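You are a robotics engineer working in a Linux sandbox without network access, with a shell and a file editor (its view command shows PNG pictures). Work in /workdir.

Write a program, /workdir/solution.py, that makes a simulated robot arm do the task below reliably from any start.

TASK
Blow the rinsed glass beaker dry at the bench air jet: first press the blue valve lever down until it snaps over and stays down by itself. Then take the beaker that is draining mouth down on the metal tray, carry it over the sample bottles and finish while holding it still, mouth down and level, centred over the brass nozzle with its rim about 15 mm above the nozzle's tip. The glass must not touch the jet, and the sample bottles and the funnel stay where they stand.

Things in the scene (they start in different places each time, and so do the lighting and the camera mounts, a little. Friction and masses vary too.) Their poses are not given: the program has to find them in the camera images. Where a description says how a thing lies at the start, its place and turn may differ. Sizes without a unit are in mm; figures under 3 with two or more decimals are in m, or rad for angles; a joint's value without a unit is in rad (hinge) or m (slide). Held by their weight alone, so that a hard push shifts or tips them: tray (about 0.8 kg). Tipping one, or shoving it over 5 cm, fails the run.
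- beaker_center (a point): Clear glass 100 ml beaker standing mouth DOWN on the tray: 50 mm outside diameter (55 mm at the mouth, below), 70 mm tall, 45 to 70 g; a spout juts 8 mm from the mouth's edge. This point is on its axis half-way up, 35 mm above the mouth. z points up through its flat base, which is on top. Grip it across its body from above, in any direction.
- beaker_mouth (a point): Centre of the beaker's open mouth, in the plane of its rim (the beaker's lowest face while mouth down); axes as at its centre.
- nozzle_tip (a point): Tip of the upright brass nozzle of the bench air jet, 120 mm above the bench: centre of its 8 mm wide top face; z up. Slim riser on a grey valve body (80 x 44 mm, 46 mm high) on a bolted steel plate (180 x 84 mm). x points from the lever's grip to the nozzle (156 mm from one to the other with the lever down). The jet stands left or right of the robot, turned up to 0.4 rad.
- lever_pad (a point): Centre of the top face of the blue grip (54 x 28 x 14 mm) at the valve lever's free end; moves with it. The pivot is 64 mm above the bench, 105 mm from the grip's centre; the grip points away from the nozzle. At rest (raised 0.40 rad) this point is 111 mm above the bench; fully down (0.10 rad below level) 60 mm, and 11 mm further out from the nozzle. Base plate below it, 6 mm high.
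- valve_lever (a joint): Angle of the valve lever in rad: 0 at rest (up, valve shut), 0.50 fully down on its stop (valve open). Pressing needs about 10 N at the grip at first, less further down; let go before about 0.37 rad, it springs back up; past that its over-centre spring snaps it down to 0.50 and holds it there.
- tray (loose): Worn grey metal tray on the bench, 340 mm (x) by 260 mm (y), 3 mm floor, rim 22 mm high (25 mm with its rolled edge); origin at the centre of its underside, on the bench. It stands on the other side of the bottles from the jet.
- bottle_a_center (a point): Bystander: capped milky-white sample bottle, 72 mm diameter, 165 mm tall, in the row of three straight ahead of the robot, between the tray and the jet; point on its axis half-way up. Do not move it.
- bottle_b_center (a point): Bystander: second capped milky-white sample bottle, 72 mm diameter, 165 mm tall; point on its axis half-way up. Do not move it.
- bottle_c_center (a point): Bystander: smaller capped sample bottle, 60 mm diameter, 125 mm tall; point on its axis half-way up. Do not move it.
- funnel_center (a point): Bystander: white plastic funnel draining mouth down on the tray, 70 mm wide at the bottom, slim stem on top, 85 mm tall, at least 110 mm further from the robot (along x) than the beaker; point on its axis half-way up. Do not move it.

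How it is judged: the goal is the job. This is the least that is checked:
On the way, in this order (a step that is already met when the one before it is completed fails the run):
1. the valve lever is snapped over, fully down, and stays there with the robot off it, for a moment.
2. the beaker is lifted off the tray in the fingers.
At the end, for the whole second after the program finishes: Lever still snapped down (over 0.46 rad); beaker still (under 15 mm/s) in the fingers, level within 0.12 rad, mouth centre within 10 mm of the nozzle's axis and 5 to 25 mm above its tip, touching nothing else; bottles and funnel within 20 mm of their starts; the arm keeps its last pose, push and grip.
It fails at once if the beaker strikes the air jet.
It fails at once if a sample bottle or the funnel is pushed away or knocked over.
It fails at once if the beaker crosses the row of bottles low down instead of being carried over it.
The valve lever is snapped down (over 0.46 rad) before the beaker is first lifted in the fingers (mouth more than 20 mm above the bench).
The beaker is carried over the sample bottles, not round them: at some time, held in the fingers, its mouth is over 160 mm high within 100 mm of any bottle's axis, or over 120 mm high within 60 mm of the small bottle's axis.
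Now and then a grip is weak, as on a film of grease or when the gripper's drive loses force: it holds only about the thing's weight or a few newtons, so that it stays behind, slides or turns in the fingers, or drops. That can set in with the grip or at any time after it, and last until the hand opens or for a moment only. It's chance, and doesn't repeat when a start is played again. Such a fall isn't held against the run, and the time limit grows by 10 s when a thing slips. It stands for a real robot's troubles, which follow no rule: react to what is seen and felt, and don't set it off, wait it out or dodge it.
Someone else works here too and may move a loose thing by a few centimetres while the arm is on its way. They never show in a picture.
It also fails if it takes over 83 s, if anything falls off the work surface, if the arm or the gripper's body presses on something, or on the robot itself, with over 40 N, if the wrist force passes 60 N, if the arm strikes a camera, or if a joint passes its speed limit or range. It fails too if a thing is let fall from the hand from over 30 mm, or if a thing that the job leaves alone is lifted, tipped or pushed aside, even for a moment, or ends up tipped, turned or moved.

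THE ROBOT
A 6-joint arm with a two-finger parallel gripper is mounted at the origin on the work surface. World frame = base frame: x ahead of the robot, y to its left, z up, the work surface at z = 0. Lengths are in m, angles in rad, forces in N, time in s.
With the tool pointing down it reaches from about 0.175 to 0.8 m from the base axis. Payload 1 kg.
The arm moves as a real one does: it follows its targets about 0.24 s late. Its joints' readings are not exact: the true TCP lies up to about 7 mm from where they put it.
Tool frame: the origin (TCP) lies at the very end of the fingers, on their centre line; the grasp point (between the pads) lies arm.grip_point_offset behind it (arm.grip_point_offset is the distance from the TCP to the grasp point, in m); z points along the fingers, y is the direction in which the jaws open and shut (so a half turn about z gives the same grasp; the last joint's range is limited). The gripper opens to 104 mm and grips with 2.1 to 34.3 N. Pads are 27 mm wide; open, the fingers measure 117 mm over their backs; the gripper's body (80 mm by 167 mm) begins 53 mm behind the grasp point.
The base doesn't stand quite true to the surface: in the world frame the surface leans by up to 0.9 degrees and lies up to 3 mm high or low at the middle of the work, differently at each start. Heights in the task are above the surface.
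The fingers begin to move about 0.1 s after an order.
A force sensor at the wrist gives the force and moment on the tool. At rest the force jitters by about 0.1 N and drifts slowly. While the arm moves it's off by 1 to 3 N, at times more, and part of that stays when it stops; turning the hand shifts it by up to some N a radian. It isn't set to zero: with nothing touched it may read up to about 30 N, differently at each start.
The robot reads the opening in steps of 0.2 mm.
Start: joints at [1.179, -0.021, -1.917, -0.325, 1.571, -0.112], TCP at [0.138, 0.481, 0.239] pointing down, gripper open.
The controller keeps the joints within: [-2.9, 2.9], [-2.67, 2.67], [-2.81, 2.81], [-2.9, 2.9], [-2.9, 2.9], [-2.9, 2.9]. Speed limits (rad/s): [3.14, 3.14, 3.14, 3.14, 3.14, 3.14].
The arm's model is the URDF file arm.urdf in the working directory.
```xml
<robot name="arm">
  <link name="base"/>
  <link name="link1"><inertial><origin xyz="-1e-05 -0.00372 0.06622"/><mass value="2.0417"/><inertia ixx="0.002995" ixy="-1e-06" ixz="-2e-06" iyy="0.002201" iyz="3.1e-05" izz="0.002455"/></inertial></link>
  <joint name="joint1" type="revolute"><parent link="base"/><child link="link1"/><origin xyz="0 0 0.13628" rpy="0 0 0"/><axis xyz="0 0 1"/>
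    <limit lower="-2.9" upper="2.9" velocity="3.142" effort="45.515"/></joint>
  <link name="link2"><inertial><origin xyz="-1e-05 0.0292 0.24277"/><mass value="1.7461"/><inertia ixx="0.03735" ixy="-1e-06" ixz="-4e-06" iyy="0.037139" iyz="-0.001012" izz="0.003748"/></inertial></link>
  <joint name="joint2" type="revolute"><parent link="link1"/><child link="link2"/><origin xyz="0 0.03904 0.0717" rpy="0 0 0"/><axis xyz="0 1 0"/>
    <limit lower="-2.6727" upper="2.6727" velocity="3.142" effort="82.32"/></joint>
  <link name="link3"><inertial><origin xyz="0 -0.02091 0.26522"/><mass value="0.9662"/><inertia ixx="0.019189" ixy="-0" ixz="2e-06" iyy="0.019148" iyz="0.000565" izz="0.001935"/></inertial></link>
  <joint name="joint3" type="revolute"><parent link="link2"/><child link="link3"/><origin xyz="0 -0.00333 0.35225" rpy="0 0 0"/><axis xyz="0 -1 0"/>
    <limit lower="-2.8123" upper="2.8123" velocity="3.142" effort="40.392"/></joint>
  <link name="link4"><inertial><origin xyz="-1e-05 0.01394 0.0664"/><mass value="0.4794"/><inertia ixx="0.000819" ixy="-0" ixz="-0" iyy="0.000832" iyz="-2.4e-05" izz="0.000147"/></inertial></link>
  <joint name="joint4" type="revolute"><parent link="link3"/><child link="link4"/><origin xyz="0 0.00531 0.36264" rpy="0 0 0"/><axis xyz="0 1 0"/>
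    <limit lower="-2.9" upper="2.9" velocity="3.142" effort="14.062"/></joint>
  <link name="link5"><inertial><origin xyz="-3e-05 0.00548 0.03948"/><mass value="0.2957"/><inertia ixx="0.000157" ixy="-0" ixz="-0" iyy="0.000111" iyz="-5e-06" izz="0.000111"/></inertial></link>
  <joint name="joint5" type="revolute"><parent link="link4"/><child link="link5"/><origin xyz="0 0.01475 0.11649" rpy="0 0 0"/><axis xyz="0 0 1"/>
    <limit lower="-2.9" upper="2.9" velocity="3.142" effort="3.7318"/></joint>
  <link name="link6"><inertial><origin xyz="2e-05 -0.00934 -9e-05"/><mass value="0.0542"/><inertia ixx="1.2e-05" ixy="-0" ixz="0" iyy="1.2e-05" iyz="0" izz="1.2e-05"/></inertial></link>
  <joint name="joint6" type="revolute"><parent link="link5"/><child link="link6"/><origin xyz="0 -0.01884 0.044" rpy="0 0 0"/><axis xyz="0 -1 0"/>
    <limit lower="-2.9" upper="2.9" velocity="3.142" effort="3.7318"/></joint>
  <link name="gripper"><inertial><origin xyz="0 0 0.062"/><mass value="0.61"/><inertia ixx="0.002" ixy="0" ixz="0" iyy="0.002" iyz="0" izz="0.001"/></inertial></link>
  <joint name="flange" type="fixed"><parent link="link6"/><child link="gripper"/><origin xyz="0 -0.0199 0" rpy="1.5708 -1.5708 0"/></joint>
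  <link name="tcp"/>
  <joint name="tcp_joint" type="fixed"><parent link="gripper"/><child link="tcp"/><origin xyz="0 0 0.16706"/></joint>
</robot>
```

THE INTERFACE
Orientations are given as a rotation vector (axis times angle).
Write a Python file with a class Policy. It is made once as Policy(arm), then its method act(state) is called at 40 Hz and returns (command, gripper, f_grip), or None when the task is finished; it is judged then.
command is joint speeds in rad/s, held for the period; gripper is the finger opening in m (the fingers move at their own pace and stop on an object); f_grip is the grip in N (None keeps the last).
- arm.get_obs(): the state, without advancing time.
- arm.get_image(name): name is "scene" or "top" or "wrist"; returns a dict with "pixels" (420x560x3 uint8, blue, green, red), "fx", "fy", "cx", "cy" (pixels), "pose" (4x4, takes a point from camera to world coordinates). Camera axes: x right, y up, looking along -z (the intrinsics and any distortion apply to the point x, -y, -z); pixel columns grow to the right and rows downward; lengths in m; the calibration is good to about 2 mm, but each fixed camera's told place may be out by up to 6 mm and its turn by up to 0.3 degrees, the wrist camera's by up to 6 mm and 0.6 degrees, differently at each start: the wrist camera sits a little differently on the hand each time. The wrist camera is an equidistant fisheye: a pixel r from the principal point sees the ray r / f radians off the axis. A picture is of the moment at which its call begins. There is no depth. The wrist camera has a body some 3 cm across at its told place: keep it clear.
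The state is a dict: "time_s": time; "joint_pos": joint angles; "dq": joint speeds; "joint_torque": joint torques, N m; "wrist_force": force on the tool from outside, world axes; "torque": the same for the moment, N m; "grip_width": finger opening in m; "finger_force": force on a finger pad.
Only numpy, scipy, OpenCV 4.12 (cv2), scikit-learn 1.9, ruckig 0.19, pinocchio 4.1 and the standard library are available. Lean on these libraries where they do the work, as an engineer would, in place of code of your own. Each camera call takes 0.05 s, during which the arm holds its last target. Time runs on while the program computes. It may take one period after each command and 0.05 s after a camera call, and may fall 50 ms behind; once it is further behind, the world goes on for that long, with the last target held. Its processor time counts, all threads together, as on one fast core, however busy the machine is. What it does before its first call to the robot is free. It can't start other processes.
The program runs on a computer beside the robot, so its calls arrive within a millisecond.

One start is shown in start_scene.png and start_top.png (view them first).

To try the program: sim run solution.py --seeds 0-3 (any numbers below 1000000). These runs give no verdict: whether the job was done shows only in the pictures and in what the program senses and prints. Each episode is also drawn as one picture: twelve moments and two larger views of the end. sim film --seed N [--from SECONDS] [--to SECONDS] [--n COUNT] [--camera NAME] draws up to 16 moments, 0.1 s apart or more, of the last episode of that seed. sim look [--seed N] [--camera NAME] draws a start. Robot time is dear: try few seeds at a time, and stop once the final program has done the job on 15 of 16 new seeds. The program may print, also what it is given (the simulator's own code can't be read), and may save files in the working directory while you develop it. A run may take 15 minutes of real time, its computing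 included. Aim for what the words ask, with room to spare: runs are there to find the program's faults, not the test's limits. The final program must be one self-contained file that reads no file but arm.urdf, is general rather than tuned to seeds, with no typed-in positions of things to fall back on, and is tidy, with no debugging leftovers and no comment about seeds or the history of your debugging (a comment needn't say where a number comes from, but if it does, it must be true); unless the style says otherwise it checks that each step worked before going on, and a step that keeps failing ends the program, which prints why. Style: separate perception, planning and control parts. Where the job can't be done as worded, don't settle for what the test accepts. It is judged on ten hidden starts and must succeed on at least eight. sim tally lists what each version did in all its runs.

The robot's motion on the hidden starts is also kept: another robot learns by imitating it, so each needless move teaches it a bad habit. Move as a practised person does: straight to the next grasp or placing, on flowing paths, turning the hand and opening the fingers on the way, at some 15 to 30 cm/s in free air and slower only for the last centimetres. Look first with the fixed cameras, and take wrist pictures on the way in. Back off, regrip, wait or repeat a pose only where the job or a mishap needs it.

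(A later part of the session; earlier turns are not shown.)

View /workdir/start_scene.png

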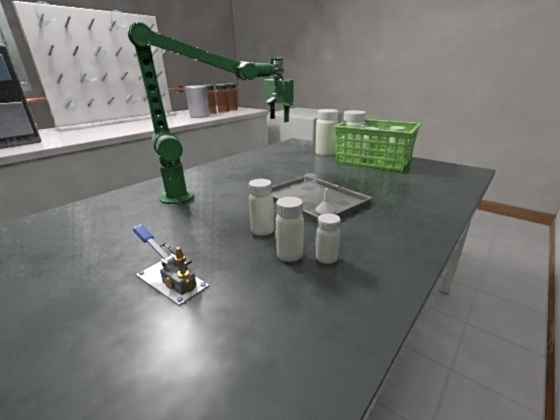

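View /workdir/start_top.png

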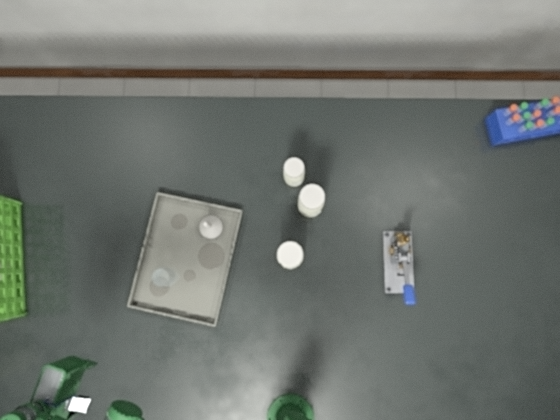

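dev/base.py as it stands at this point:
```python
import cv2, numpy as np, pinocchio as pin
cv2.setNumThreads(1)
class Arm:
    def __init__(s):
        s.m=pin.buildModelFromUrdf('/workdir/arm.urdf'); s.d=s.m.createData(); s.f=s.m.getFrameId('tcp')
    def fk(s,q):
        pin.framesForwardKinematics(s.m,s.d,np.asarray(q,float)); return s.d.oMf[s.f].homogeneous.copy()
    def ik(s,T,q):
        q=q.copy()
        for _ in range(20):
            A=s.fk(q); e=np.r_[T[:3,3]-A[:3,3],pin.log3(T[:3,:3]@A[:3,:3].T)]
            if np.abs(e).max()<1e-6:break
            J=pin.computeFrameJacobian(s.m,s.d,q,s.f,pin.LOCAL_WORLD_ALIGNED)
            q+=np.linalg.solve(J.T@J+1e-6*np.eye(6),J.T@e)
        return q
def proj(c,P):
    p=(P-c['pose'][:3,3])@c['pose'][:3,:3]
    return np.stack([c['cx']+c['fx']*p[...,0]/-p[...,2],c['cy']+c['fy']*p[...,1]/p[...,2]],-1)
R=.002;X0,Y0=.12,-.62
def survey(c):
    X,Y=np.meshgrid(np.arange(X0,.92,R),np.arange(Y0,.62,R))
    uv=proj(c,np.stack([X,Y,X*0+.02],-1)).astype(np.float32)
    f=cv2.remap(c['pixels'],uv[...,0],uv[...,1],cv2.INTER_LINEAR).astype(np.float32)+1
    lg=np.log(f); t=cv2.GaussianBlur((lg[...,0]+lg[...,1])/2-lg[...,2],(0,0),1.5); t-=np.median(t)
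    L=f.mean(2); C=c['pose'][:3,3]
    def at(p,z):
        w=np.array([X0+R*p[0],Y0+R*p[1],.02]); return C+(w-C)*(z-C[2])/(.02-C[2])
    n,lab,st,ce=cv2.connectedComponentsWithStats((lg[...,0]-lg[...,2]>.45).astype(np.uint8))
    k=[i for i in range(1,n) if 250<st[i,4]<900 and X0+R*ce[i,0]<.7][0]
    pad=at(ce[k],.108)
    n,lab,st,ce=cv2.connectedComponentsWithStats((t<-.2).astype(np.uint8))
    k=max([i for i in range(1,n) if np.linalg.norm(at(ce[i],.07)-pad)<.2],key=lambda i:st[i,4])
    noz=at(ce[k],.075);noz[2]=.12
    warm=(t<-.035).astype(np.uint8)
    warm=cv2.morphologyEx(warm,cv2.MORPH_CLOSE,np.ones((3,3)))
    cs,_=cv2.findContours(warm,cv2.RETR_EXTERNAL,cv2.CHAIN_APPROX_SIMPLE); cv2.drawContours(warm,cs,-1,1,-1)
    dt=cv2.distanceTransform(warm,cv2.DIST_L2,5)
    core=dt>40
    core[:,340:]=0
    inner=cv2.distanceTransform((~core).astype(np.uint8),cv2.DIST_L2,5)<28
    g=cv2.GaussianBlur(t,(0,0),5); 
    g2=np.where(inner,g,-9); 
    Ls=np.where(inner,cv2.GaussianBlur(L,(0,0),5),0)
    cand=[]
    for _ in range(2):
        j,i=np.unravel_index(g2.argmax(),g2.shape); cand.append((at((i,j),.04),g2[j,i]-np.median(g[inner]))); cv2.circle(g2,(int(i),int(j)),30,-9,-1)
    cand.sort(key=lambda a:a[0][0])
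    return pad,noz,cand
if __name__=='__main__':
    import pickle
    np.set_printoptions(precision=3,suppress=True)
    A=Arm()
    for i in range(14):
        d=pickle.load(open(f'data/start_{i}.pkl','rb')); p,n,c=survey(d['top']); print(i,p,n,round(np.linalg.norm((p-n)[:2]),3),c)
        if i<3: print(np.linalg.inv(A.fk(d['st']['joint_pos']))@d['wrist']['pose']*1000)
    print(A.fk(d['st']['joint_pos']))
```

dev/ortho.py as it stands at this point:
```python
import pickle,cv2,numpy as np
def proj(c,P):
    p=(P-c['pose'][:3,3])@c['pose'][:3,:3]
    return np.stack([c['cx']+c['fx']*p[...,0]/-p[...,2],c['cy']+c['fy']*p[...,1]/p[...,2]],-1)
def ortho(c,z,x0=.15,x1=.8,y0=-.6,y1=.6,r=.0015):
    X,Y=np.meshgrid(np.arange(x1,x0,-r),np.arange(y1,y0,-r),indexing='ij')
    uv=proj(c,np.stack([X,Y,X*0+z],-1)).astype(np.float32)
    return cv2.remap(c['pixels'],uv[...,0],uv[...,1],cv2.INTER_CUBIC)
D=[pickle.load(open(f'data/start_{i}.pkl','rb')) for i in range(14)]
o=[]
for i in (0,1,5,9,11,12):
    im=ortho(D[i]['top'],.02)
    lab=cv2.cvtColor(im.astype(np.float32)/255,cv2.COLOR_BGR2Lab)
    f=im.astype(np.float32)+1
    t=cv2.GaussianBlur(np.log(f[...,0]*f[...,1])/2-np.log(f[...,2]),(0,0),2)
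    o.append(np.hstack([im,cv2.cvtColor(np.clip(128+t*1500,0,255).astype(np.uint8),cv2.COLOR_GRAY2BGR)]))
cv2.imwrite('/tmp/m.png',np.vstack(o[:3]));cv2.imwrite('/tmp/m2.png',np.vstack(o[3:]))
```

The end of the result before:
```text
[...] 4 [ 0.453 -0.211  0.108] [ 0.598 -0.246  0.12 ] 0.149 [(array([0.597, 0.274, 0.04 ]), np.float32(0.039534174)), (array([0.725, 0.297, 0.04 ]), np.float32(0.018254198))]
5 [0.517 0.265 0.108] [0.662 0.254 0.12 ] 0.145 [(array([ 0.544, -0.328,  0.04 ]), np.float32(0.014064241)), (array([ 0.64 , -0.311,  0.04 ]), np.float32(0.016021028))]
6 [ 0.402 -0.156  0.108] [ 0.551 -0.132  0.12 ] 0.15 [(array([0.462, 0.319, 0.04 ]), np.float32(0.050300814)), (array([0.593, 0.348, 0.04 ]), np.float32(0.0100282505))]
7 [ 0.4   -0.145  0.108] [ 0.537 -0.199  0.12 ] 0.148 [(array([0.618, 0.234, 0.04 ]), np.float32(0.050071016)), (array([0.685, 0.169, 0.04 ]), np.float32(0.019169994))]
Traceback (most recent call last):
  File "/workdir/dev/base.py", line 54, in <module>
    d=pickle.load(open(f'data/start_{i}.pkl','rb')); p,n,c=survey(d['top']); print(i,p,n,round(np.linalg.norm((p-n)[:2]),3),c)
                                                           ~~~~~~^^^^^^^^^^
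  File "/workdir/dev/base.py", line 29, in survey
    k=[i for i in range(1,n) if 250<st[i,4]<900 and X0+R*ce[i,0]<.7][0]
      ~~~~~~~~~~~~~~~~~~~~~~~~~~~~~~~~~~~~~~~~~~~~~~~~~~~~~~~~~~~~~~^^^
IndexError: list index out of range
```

```bash
cd /workdir; cat > dev/probe1.py <<'E'
import sys; sys.path.insert(0,'/workdir/dev')
import pickle,time,numpy as np
exec(open('/workdir/dev/base.py').read().split("if __name__")[0])
def Tof(p):
    c,s=np.cos(p[3]),np.sin(p[3]); T=np.eye(4); T[:3,:3]=[[c,s,0],[s,-c,0],[0,0,-1]]; T[:3,3]=p[:3]; return T
class Policy:
    def __init__(s,arm):
        s.arm=arm; s.A=Arm(); s.g=s.run(); s.log=[]; s.im=[]; s.w=.104; s.f=15
    def act(s,st):
        s.st=st
        try: v=next(s.g)
        except StopIteration:
            pickle.dump((s.log,s.im),open(f'/workdir/data/p1_{s.pad[0]:.3f}.pkl','wb')); return None
        s.log.append((st,s.q.copy(),v,s.p.copy()))
        return v,s.w,s.f
    def snap(s,tag,n='wrist'):
        st=s.arm.get_obs(); s.im.append((tag,st,s.arm.get_image(n)))
    def go(s,p,T,tag=None,every=12):
        p0=s.p.copy(); n=int(T*40)
        for i in range(1,n+1):
            u=i/n; s.p=p0+(np.array(p)-p0)*(10*u**3-15*u**4+6*u**5)
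            q=s.A.ik(Tof(s.p),s.q); v=(q-s.q)*40; s.q=q
            if tag and i%every==0: s.snap(tag)
            yield v
    def run(s):
        s.snap('top','top'); pad,noz,c=survey(s.im[0][2]); b=c[0][0]; s.pad=pad
        s.q=s.st['joint_pos'].copy(); T=s.A.fk(s.q); s.p=np.r_[T[:3,3],np.arctan2(T[1,0],T[0,0])]
        print(s.p,T)
        d=(noz-pad)[:2]; d/=np.linalg.norm(d); yaw=np.arctan2(d[1],d[0])+np.sign(pad[1])*.9
        s.w=0.
        xy=pad[:2]-d*.005
        yield from s.go([*xy,.23,yaw],3,'tolever',20)
        yield from s.go([*xy,.125,yaw],1.2,'lever')
        yield from s.go(s.p,.5); s.snap('lever0')
        yield from s.go([*(xy-d*.008),.068,yaw],2,'press',20)
        yield from s.go(s.p,.5); s.snap('pressed')
        yield from s.go([*xy,.23,yaw],1.5,'up')
        s.w=.09
        yield from s.go([*b[:2],.23,0],2.5,'tobeaker',20)
        yield from s.go([*b[:2],.10,0],1.5,'down')
        yield from s.go(s.p,.5); s.snap('above')
        yield from s.go([*b[:2],.035,0],1.5,'down2')
        yield from s.go(s.p,.5); s.snap('open')
        s.w=0
        yield from s.go(s.p,1.2); s.snap('closed')
        yield from s.go([*b[:2],.24,0],1.8,'lift',20)
        yield from s.go([*noz[:2],.24,0],2.5,'carry',20)
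        yield from s.go([*noz[:2],.18,0],1.2,'final')
        yield from s.go(s.p,.6); s.snap('end'); s.snap('endscene','scene')
E
sim run dev/probe1.py --seeds 0-1; ls data pics
```

```text
seed 0: ran (26.5 s)
  peaks (forces smoothed over 0.04 s; joint_speed as a share of its limit): {'wrist_N': 11.63, 'joint_speed': 0.37}
  printed:
    [0.13640176 0.4800285  0.23698828 1.29311688] [[ 0.27411931  0.96168757 -0.00395308  0.13640176]
     [ 0.96167516 -0.27413801 -0.00540822  0.4800285 ]
     [-0.00628471 -0.00231908 -0.99997756  0.23698828]
     [ 0.          0.          0.          1.        ]]
seed 1: ran (26.5 s)
  peaks (forces smoothed over 0.04 s; joint_speed as a share of its limit): {'wrist_N': 10.76, 'joint_speed': 0.27}
  printed:
    [0.13588972 0.47891798 0.23582536 1.29318591] [[ 0.27404854  0.96170355 -0.00486661  0.13588972]
     [ 0.96167867 -0.27407894 -0.0074072   0.47891798]
     [-0.00845737 -0.00265018 -0.99996072  0.23582536]
     [ 0.          0.          0.          1.        ]]
seed 0 drawn, picture: /workdir/pics/film_16_0.png
seed 1 drawn, picture: /workdir/pics/film_16_1.png
2 run
data:
p1_0.339.pkl
p1_0.537.pkl
start_0.pkl
start_1.pkl
start_10.pkl
start_11.pkl
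start_12.pkl
start_13.pkl
start_2.pkl
start_3.pkl
start_4.pkl
start_5.pkl
start_6.pkl
start_7.pkl
start_8.pkl
start_9.pkl

pics:
film_16_0.png
film_16_1.png
look_1.png
look_2.png
look_3.png
look_4.png
look_5.png
look_6.png
look_7.png
look_8.png
```

```bash
cd /workdir; python -c "
import pickle,cv2,numpy as np
for n,f in enumerate(['0.537','0.339']):
  log,im=pickle.load(open(f'data/p1_{f}.pkl','rb'))
  print([(i,t) for i,(t,_,_) in enumerate(im)])
  o=[]
  for i in (6,8,10,11,15,16,25,28,32,39,52,56):
    p=im[min(i,len(im)-2)][2]['pixels'].copy(); cv2.putText(p,f'{i} {im[min(i,len(im)-2)][0]}',(5,20),0,.6,(0,0,255),2); o.append(p)
  cv2.imwrite(f'/tmp/m{n}.png',np.vstack([np.hstack(o[i:i+3]) for i in range(0,12,3)]))
"; python -c "import matplotlib"
```

View /tmp/m0.png

View /tmp/m1.png

View /workdir/pics/film_16_0.png

```text
[(0, 'top'), (1, 'tolever'), (2, 'tolever'), (3, 'tolever'), (4, 'tolever'), (5, 'tolever'), (6, 'tolever'), (7, 'lever'), (8, 'lever'), (9, 'lever'), (10, 'lever'), (11, 'lever0'), (12, 'press'), (13, 'press'), (14, 'press'), (15, 'press'), (16, 'pressed'), (17, 'up'), (18, 'up'), (19, 'up'), (20, 'up'), (21, 'up'), (22, 'tobeaker'), (23, 'tobeaker'), (24, 'tobeaker'), (25, 'tobeaker'), (26, 'tobeaker'), (27, 'down'), (28, 'down'), (29, 'down'), (30, 'down'), (31, 'down'), (32, 'above'), (33, 'down2'), (34, 'down2'), (35, 'down2'), (36, 'down2'), (37, 'down2'), (38, 'open'), (39, 'closed'), (40, 'lift'), (41, 'lift'), (42, 'lift'), (43, 'carry'), (44, 'carry'), (45, 'carry'), (46, 'carry'), (47, 'carry'), (48, 'final'), (49, 'final'), (50, 'final'), (51, 'final'), (52, 'end'), (53, 'endscene')]
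[(0, 'top'), (1, 'tolever'), (2, 'tolever'), (3, 'tolever'), (4, 'tolever'), (5, 'tolever'), (6, 'tolever'), (7, 'lever'), (8, 'lever'), (9, 'lever'), (10, 'lever'), (11, 'lever0'), (12, 'press'), (13, 'press'), (14, 'press'), (15, 'press'), (16, 'pressed'), (17, 'up'), (18, 'up'), (19, 'up'), (20, 'up'), (21, 'up'), (22, 'tobeaker'), (23, 'tobeaker'), (24, 'tobeaker'), (25, 'tobeaker'), (26, 'tobeaker'), (27, 'down'), (28, 'down'), (29, 'down'), (30, 'down'), (31, 'down'), (32, 'above'), (33, 'down2'), (34, 'down2'), (35, 'down2'), (36, 'down2'), (37, 'down2'), (38, 'open'), (39, 'closed'), (40, 'lift'), (41, 'lift'), (42, 'lift'), (43, 'carry'), (44, 'carry'), (45, 'carry'), (46, 'carry'), (47, 'carry'), (48, 'final'), (49, 'final'), (50, 'final'), (51, 'final'), (52, 'end'), (53, 'endscene')]
Traceback (most recent call last):
  File "<string>", line 1, in <module>
    import matplotlib
ModuleNotFoundError: No module named 'matplotlib'
```

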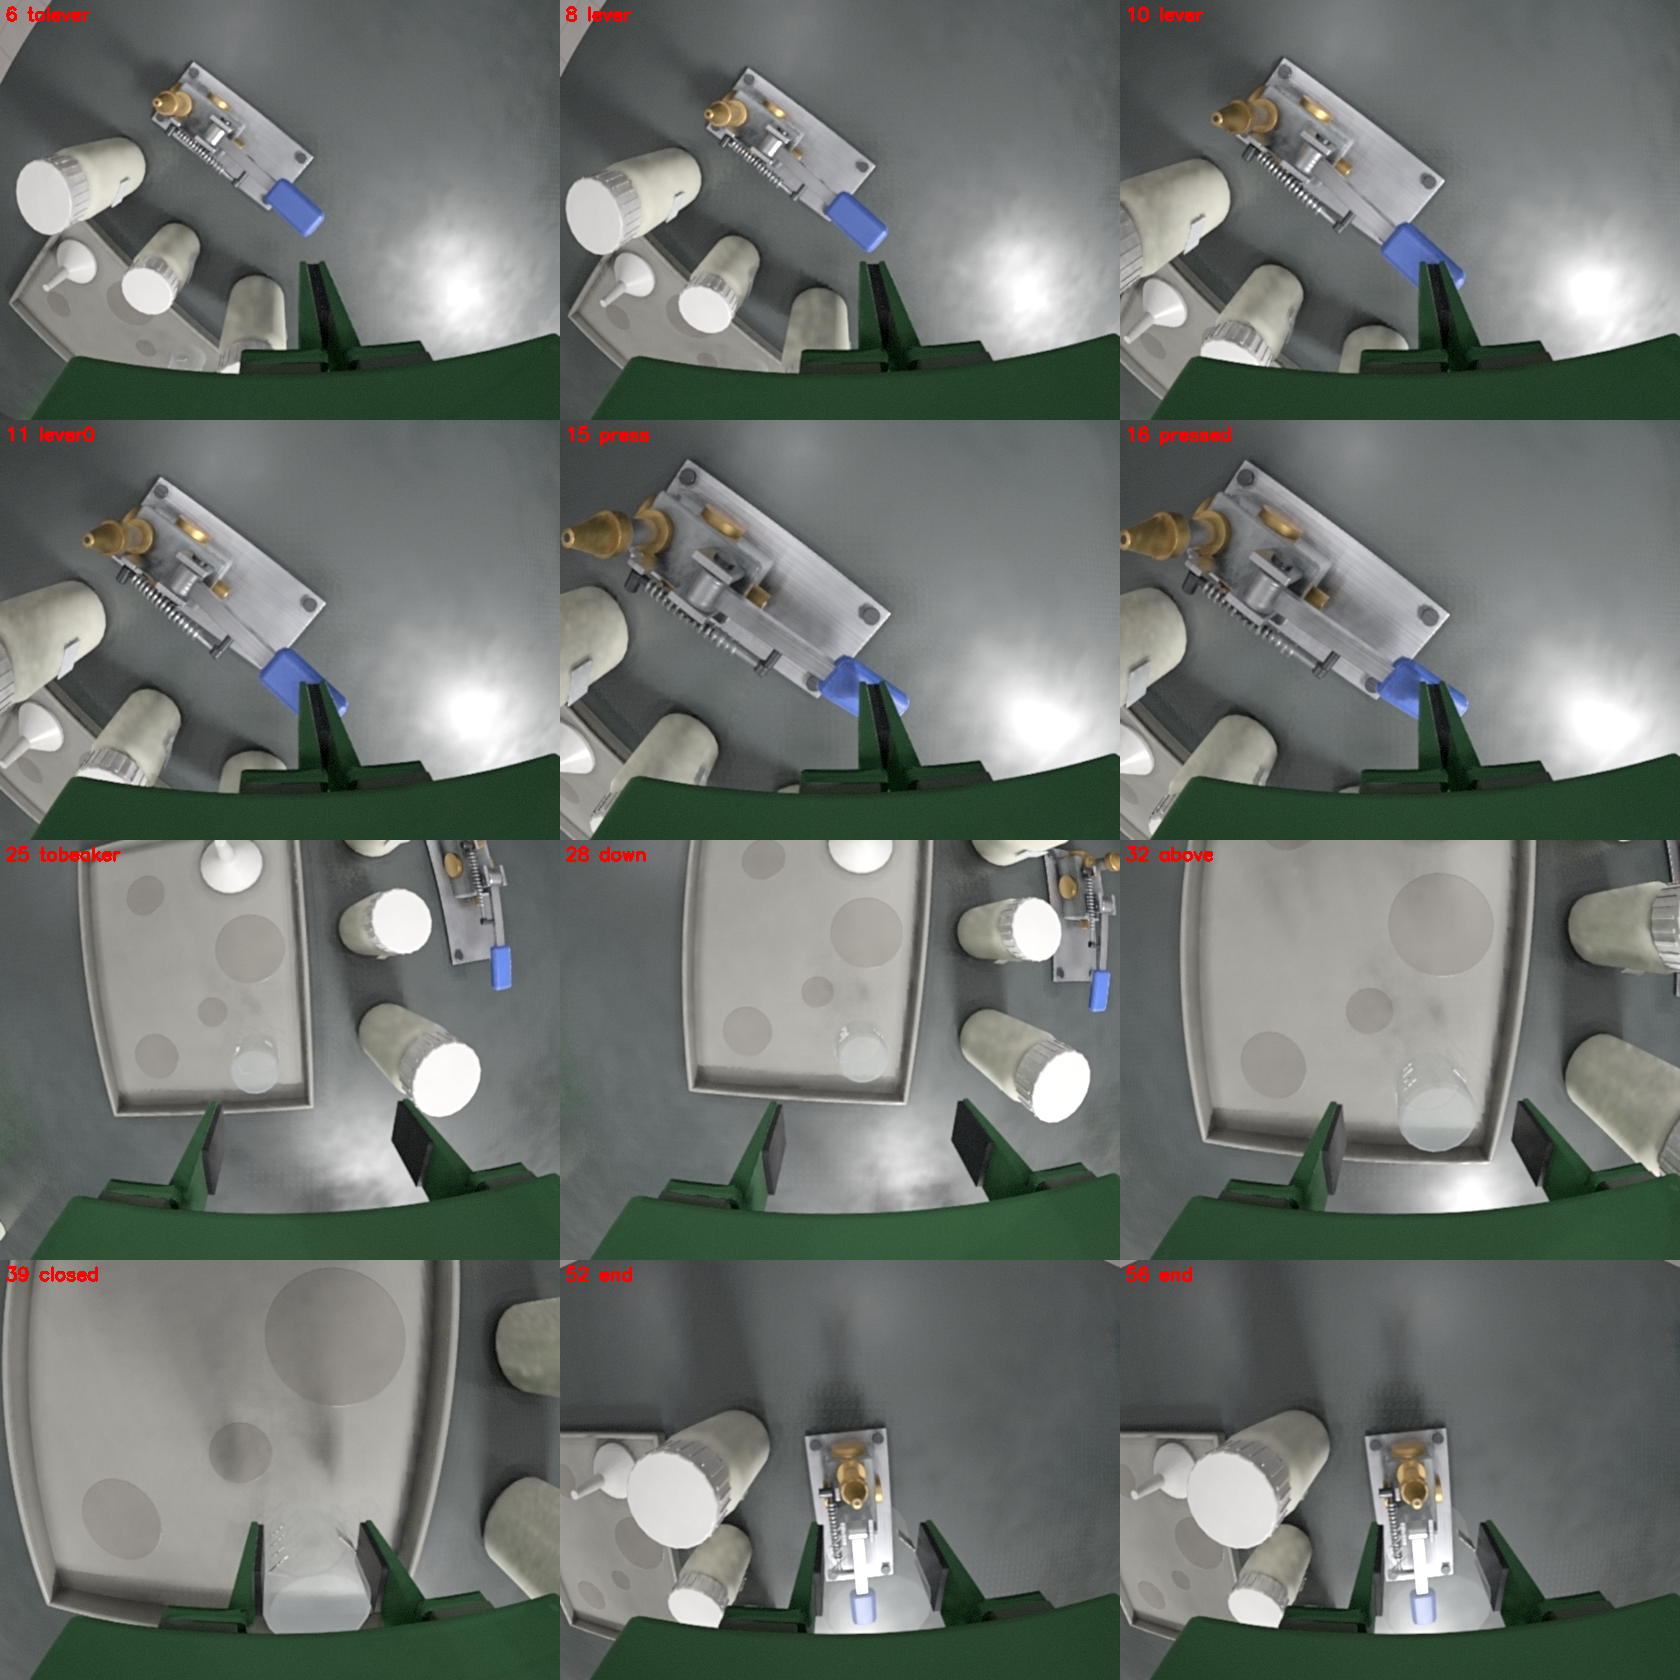

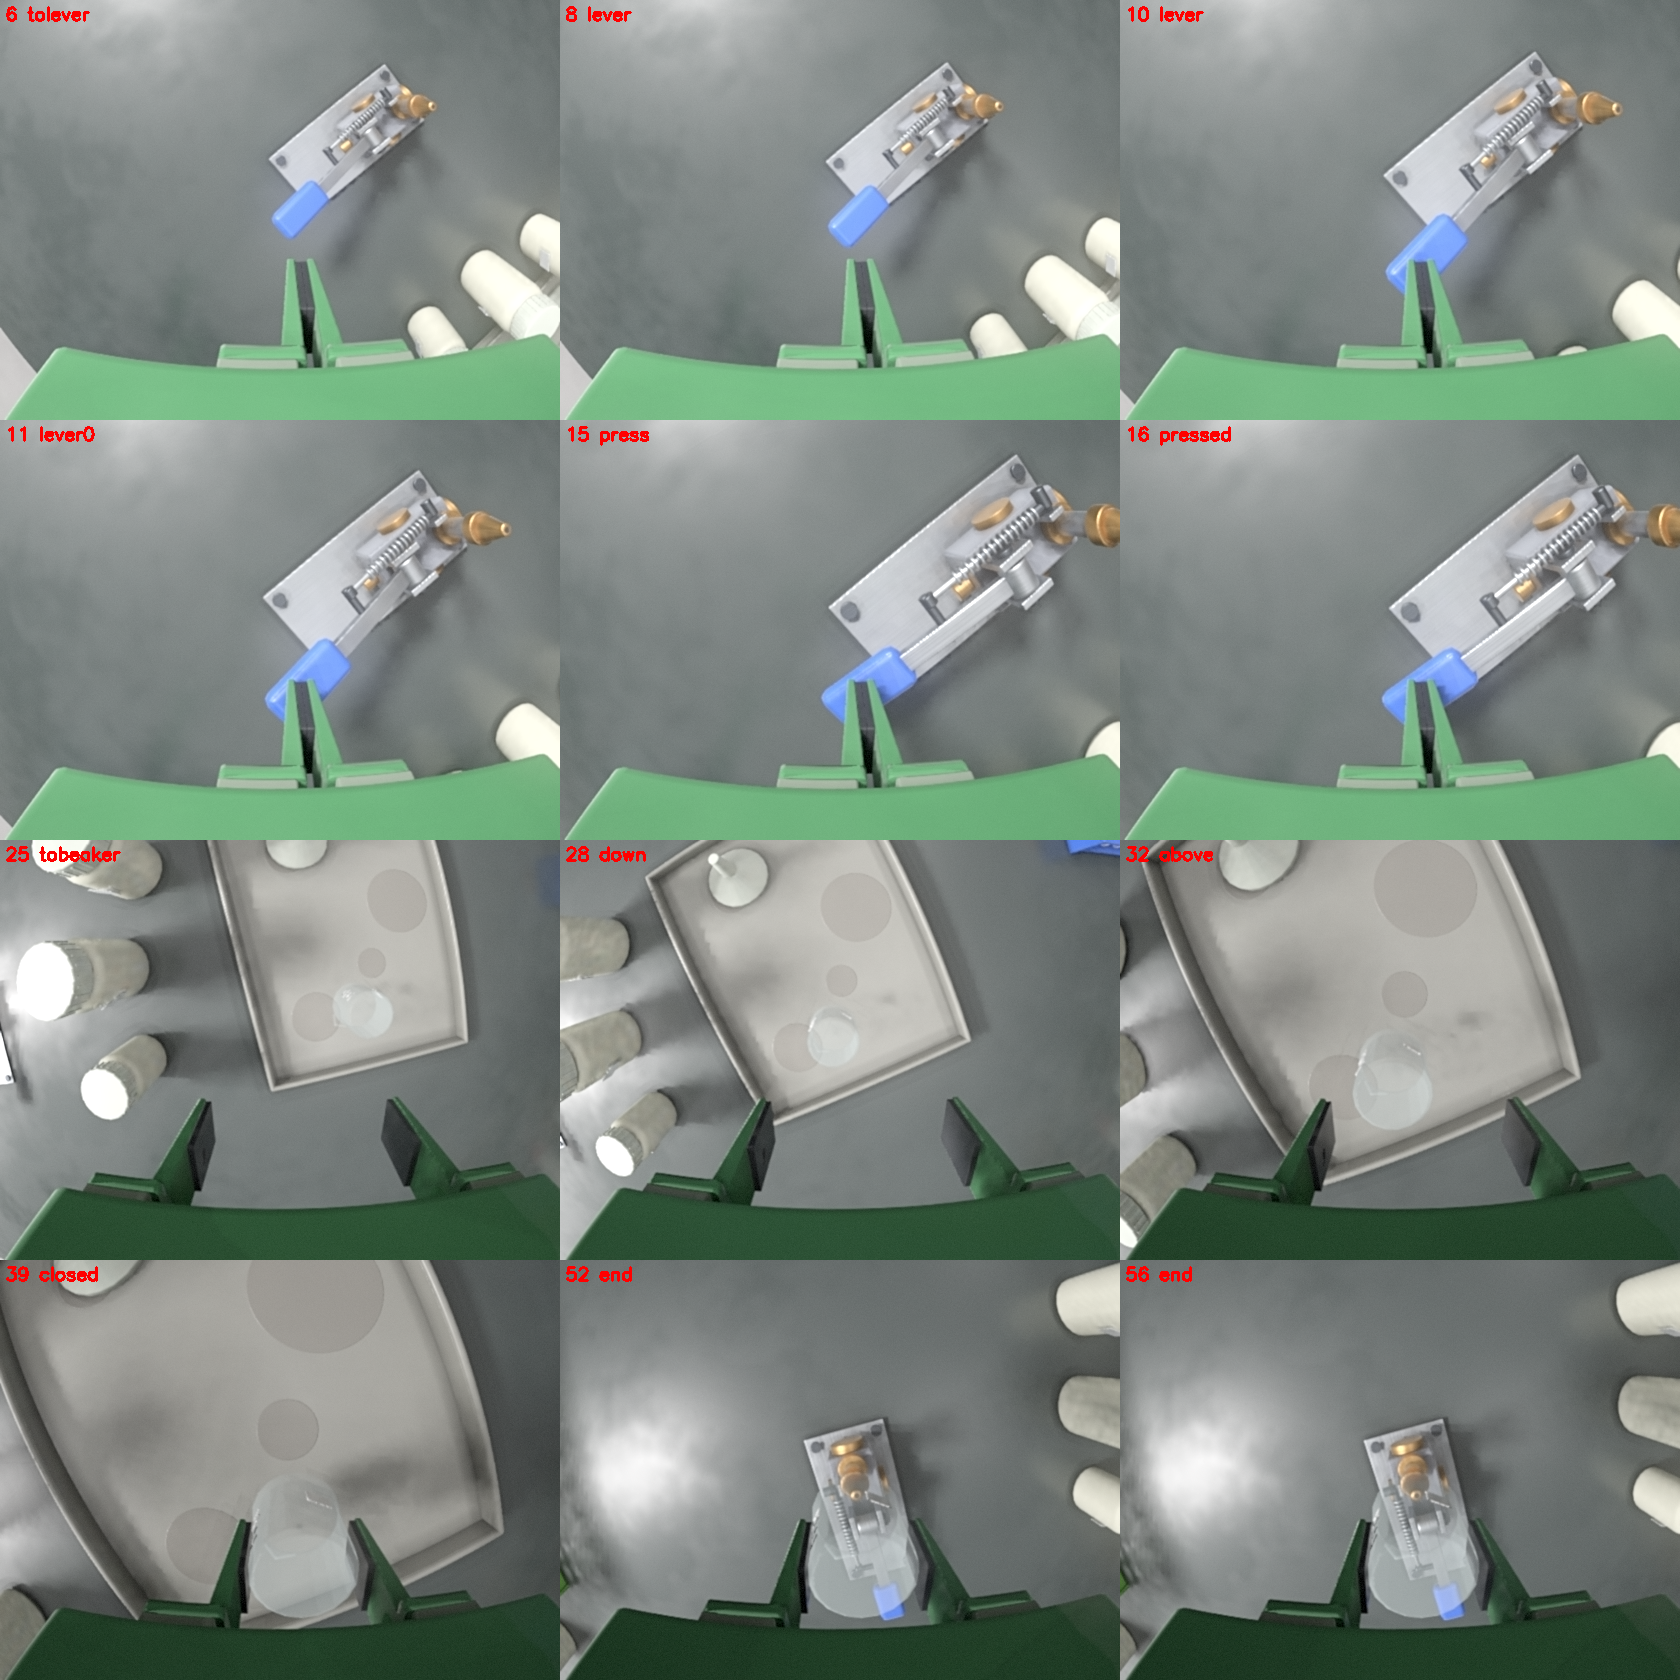

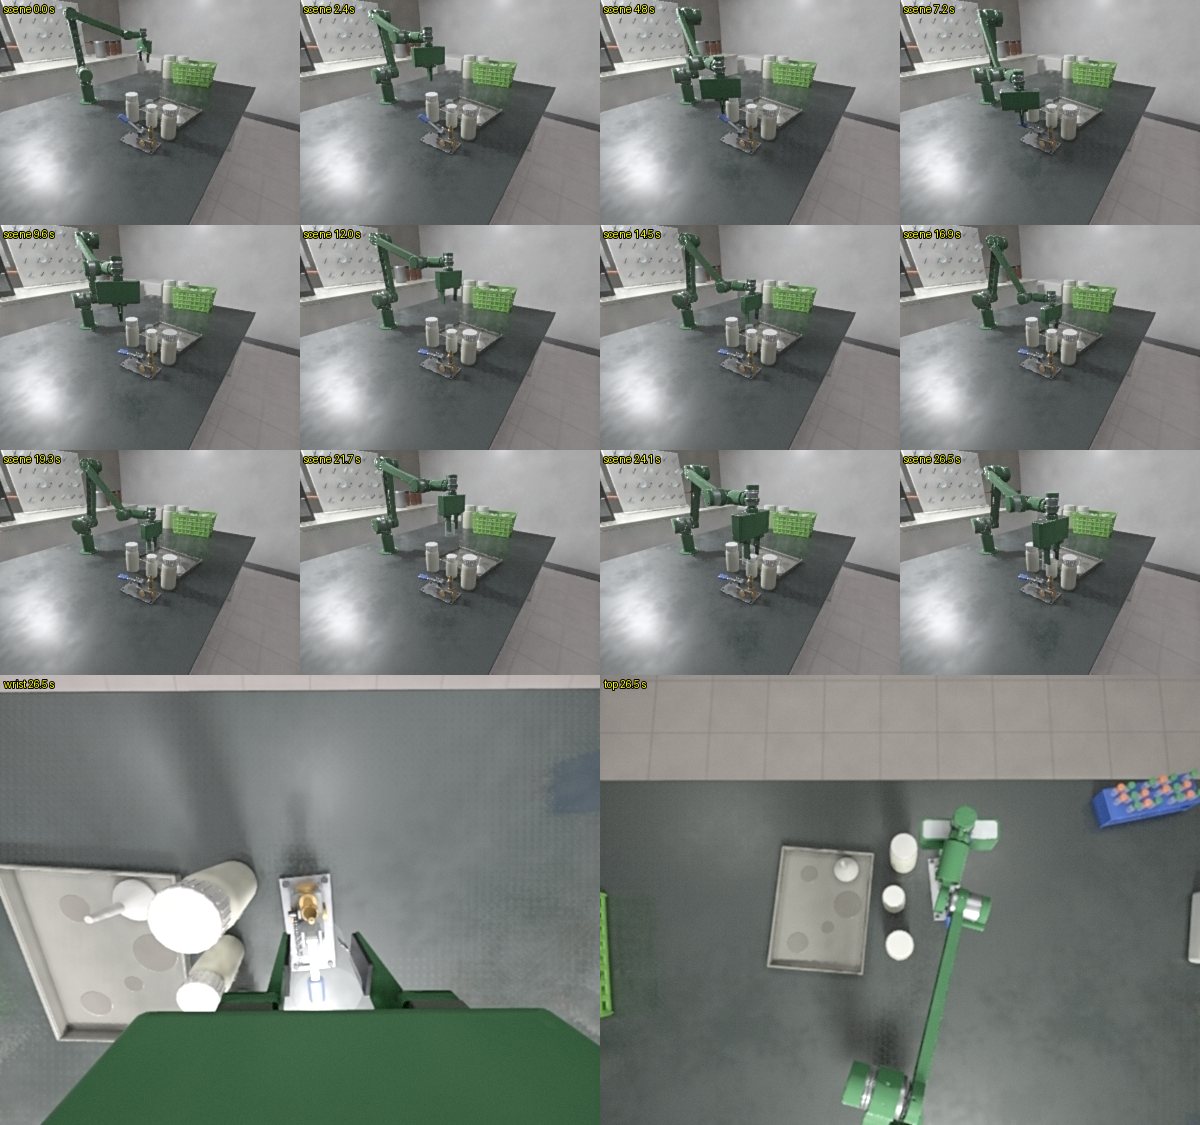

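```bash
cd /workdir; cat > dev/an1.py <<'E'
import pickle,cv2,numpy as np,sys
sys.path.insert(0,'dev'); from base import *
np.set_printoptions(precision=1,suppress=True,linewidth=200)
A=Arm()
def plot(series,t,fn,H=220,W=1600):
    out=[]
    for name,Y in series:
        Y=np.array(Y).reshape(len(t),-1); im=np.full((H,W,3),255,np.uint8); lo,hi=Y.min(),Y.max()
        for s in range(int(t[0])+1,int(t[-1])+1):
            x=int((s-t[0])/(t[-1]-t[0])*W); cv2.line(im,(x,0),(x,H),(220,220,220)); cv2.putText(im,str(s),(x,H-3),0,.35,(0,0,0))
        for k in range(Y.shape[1]):
            cv2.polylines(im,[np.c_[(t-t[0])/(t[-1]-t[0])*W,H-5-(Y[:,k]-lo)/(hi-lo+1e-9)*(H-10)].astype(np.int32)],False,[(0,0,255),(0,160,0),(255,0,0),(0,0,0),(200,0,200),(0,200,200)][k],1,cv2.LINE_AA)
        cv2.putText(im,f'{name} [{lo:.4f},{hi:.4f}]',(5,14),0,.5,(0,0,0)); cv2.line(im,(0,H-1),(W,H-1),(0,0,0)); out.append(im)
    cv2.imwrite(fn,np.vstack(out))
if __name__=='__main__':
  log,im=pickle.load(open('data/p1_0.537.pkl','rb'))
  t=np.array([l[0]['time_s'] for l in log]); P=np.array([A.fk(l[0]['joint_pos'])[:3,3] for l in log]); Pc=np.array([l[3][:3] for l in log])
  V=np.array([pin.computeFrameJacobian(A.m,A.d,l[0]['joint_pos'],A.f,pin.LOCAL_WORLD_ALIGNED)[:3]@l[0]['dq'] for l in log])
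  Pd=np.array([np.interp(t-.215,t,Pc[:,k]) for k in range(3)]).T
  F=np.array([l[0]['wrist_force'] for l in log]);M=np.array([l[0]['torque'] for l in log])
  plot([('z',np.c_[P[:,2],Pc[:,2]]),('v',V),('err',P-Pd),('F',F-F[0]),('M',M-M[0]),('w',[l[0]['grip_width'] for l in log]),('ff',[l[0]['finger_force'] for l in log])],t,'/tmp/p.png')
  print(np.unique(np.diff(t).round(3),return_counts=True))
  for tag,st,c in im:
    if tag in('lever0','pressed','above','open','closed','end'):
        i=np.searchsorted(t,st['time_s'])-1; print(tag,(A.fk(st['joint_pos'])[:3,3]-Pc[i])*1000,(st['joint_pos']-log[i][1])*1000,st['grip_width'],st['finger_force'])
  o=[]
  for f in ['0.537','0.339']:
    log,im=pickle.load(open(f'data/p1_{f}.pkl','rb'))
    r=[];r2=[]
    for i in (29,32,36,42,52):
        p=im[i][2]['pixels'][170:390,220:390]; fl=p.astype(np.float32)+1; lg=np.log(fl); tt=cv2.GaussianBlur((lg[...,0]+lg[...,1])/2-lg[...,2],(0,0),1); tt-=np.median(tt)
        r.append(cv2.resize(p,None,fx=2,fy=2,interpolation=cv2.INTER_CUBIC)); r2.append(cv2.cvtColor(cv2.resize(np.clip(100+tt*2000,0,255).astype(np.uint8),None,fx=2,fy=2),cv2.COLOR_GRAY2BGR))
    o+=[np.hstack(r),np.hstack(r2)]
  cv2.imwrite('/tmp/m.png',np.vstack(o))
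E
python dev/an1.py
```

View /tmp/p.png

View /tmp/m.png

```text
(array([0. , 0.1]), array([847,  52]))
lever0 [ 0.8 -1.8  1.8] [-2.1 -1.7  0.3 -4.9 -1.3  0.1] 0.000454 0.0
pressed [ 0.8 -1.7  1.7] [-1.9 -1.5  0.1 -5.1 -1.1  0. ] 0.000454 0.0
above [ 1.7 -1.   1.7] [-2.1 -1.7  0.2 -4.9 -1.6  0. ] 0.089892 0.0
open [ 1.7 -1.   1.6] [-2.1 -1.6  0.1 -5.  -1.6  0. ] 0.089892 0.0
closed [ 1.8 -1.2  1.6] [-2.  -1.5  0.  -5.3 -3.1  3.7] 0.048577999999999996 14.966263064234226
end [ 0.7 -2.1  1.9] [-2.1 -1.5  0.1 -5.1 -1.6  0. ] 0.048577999999999996 14.902850068449709
```

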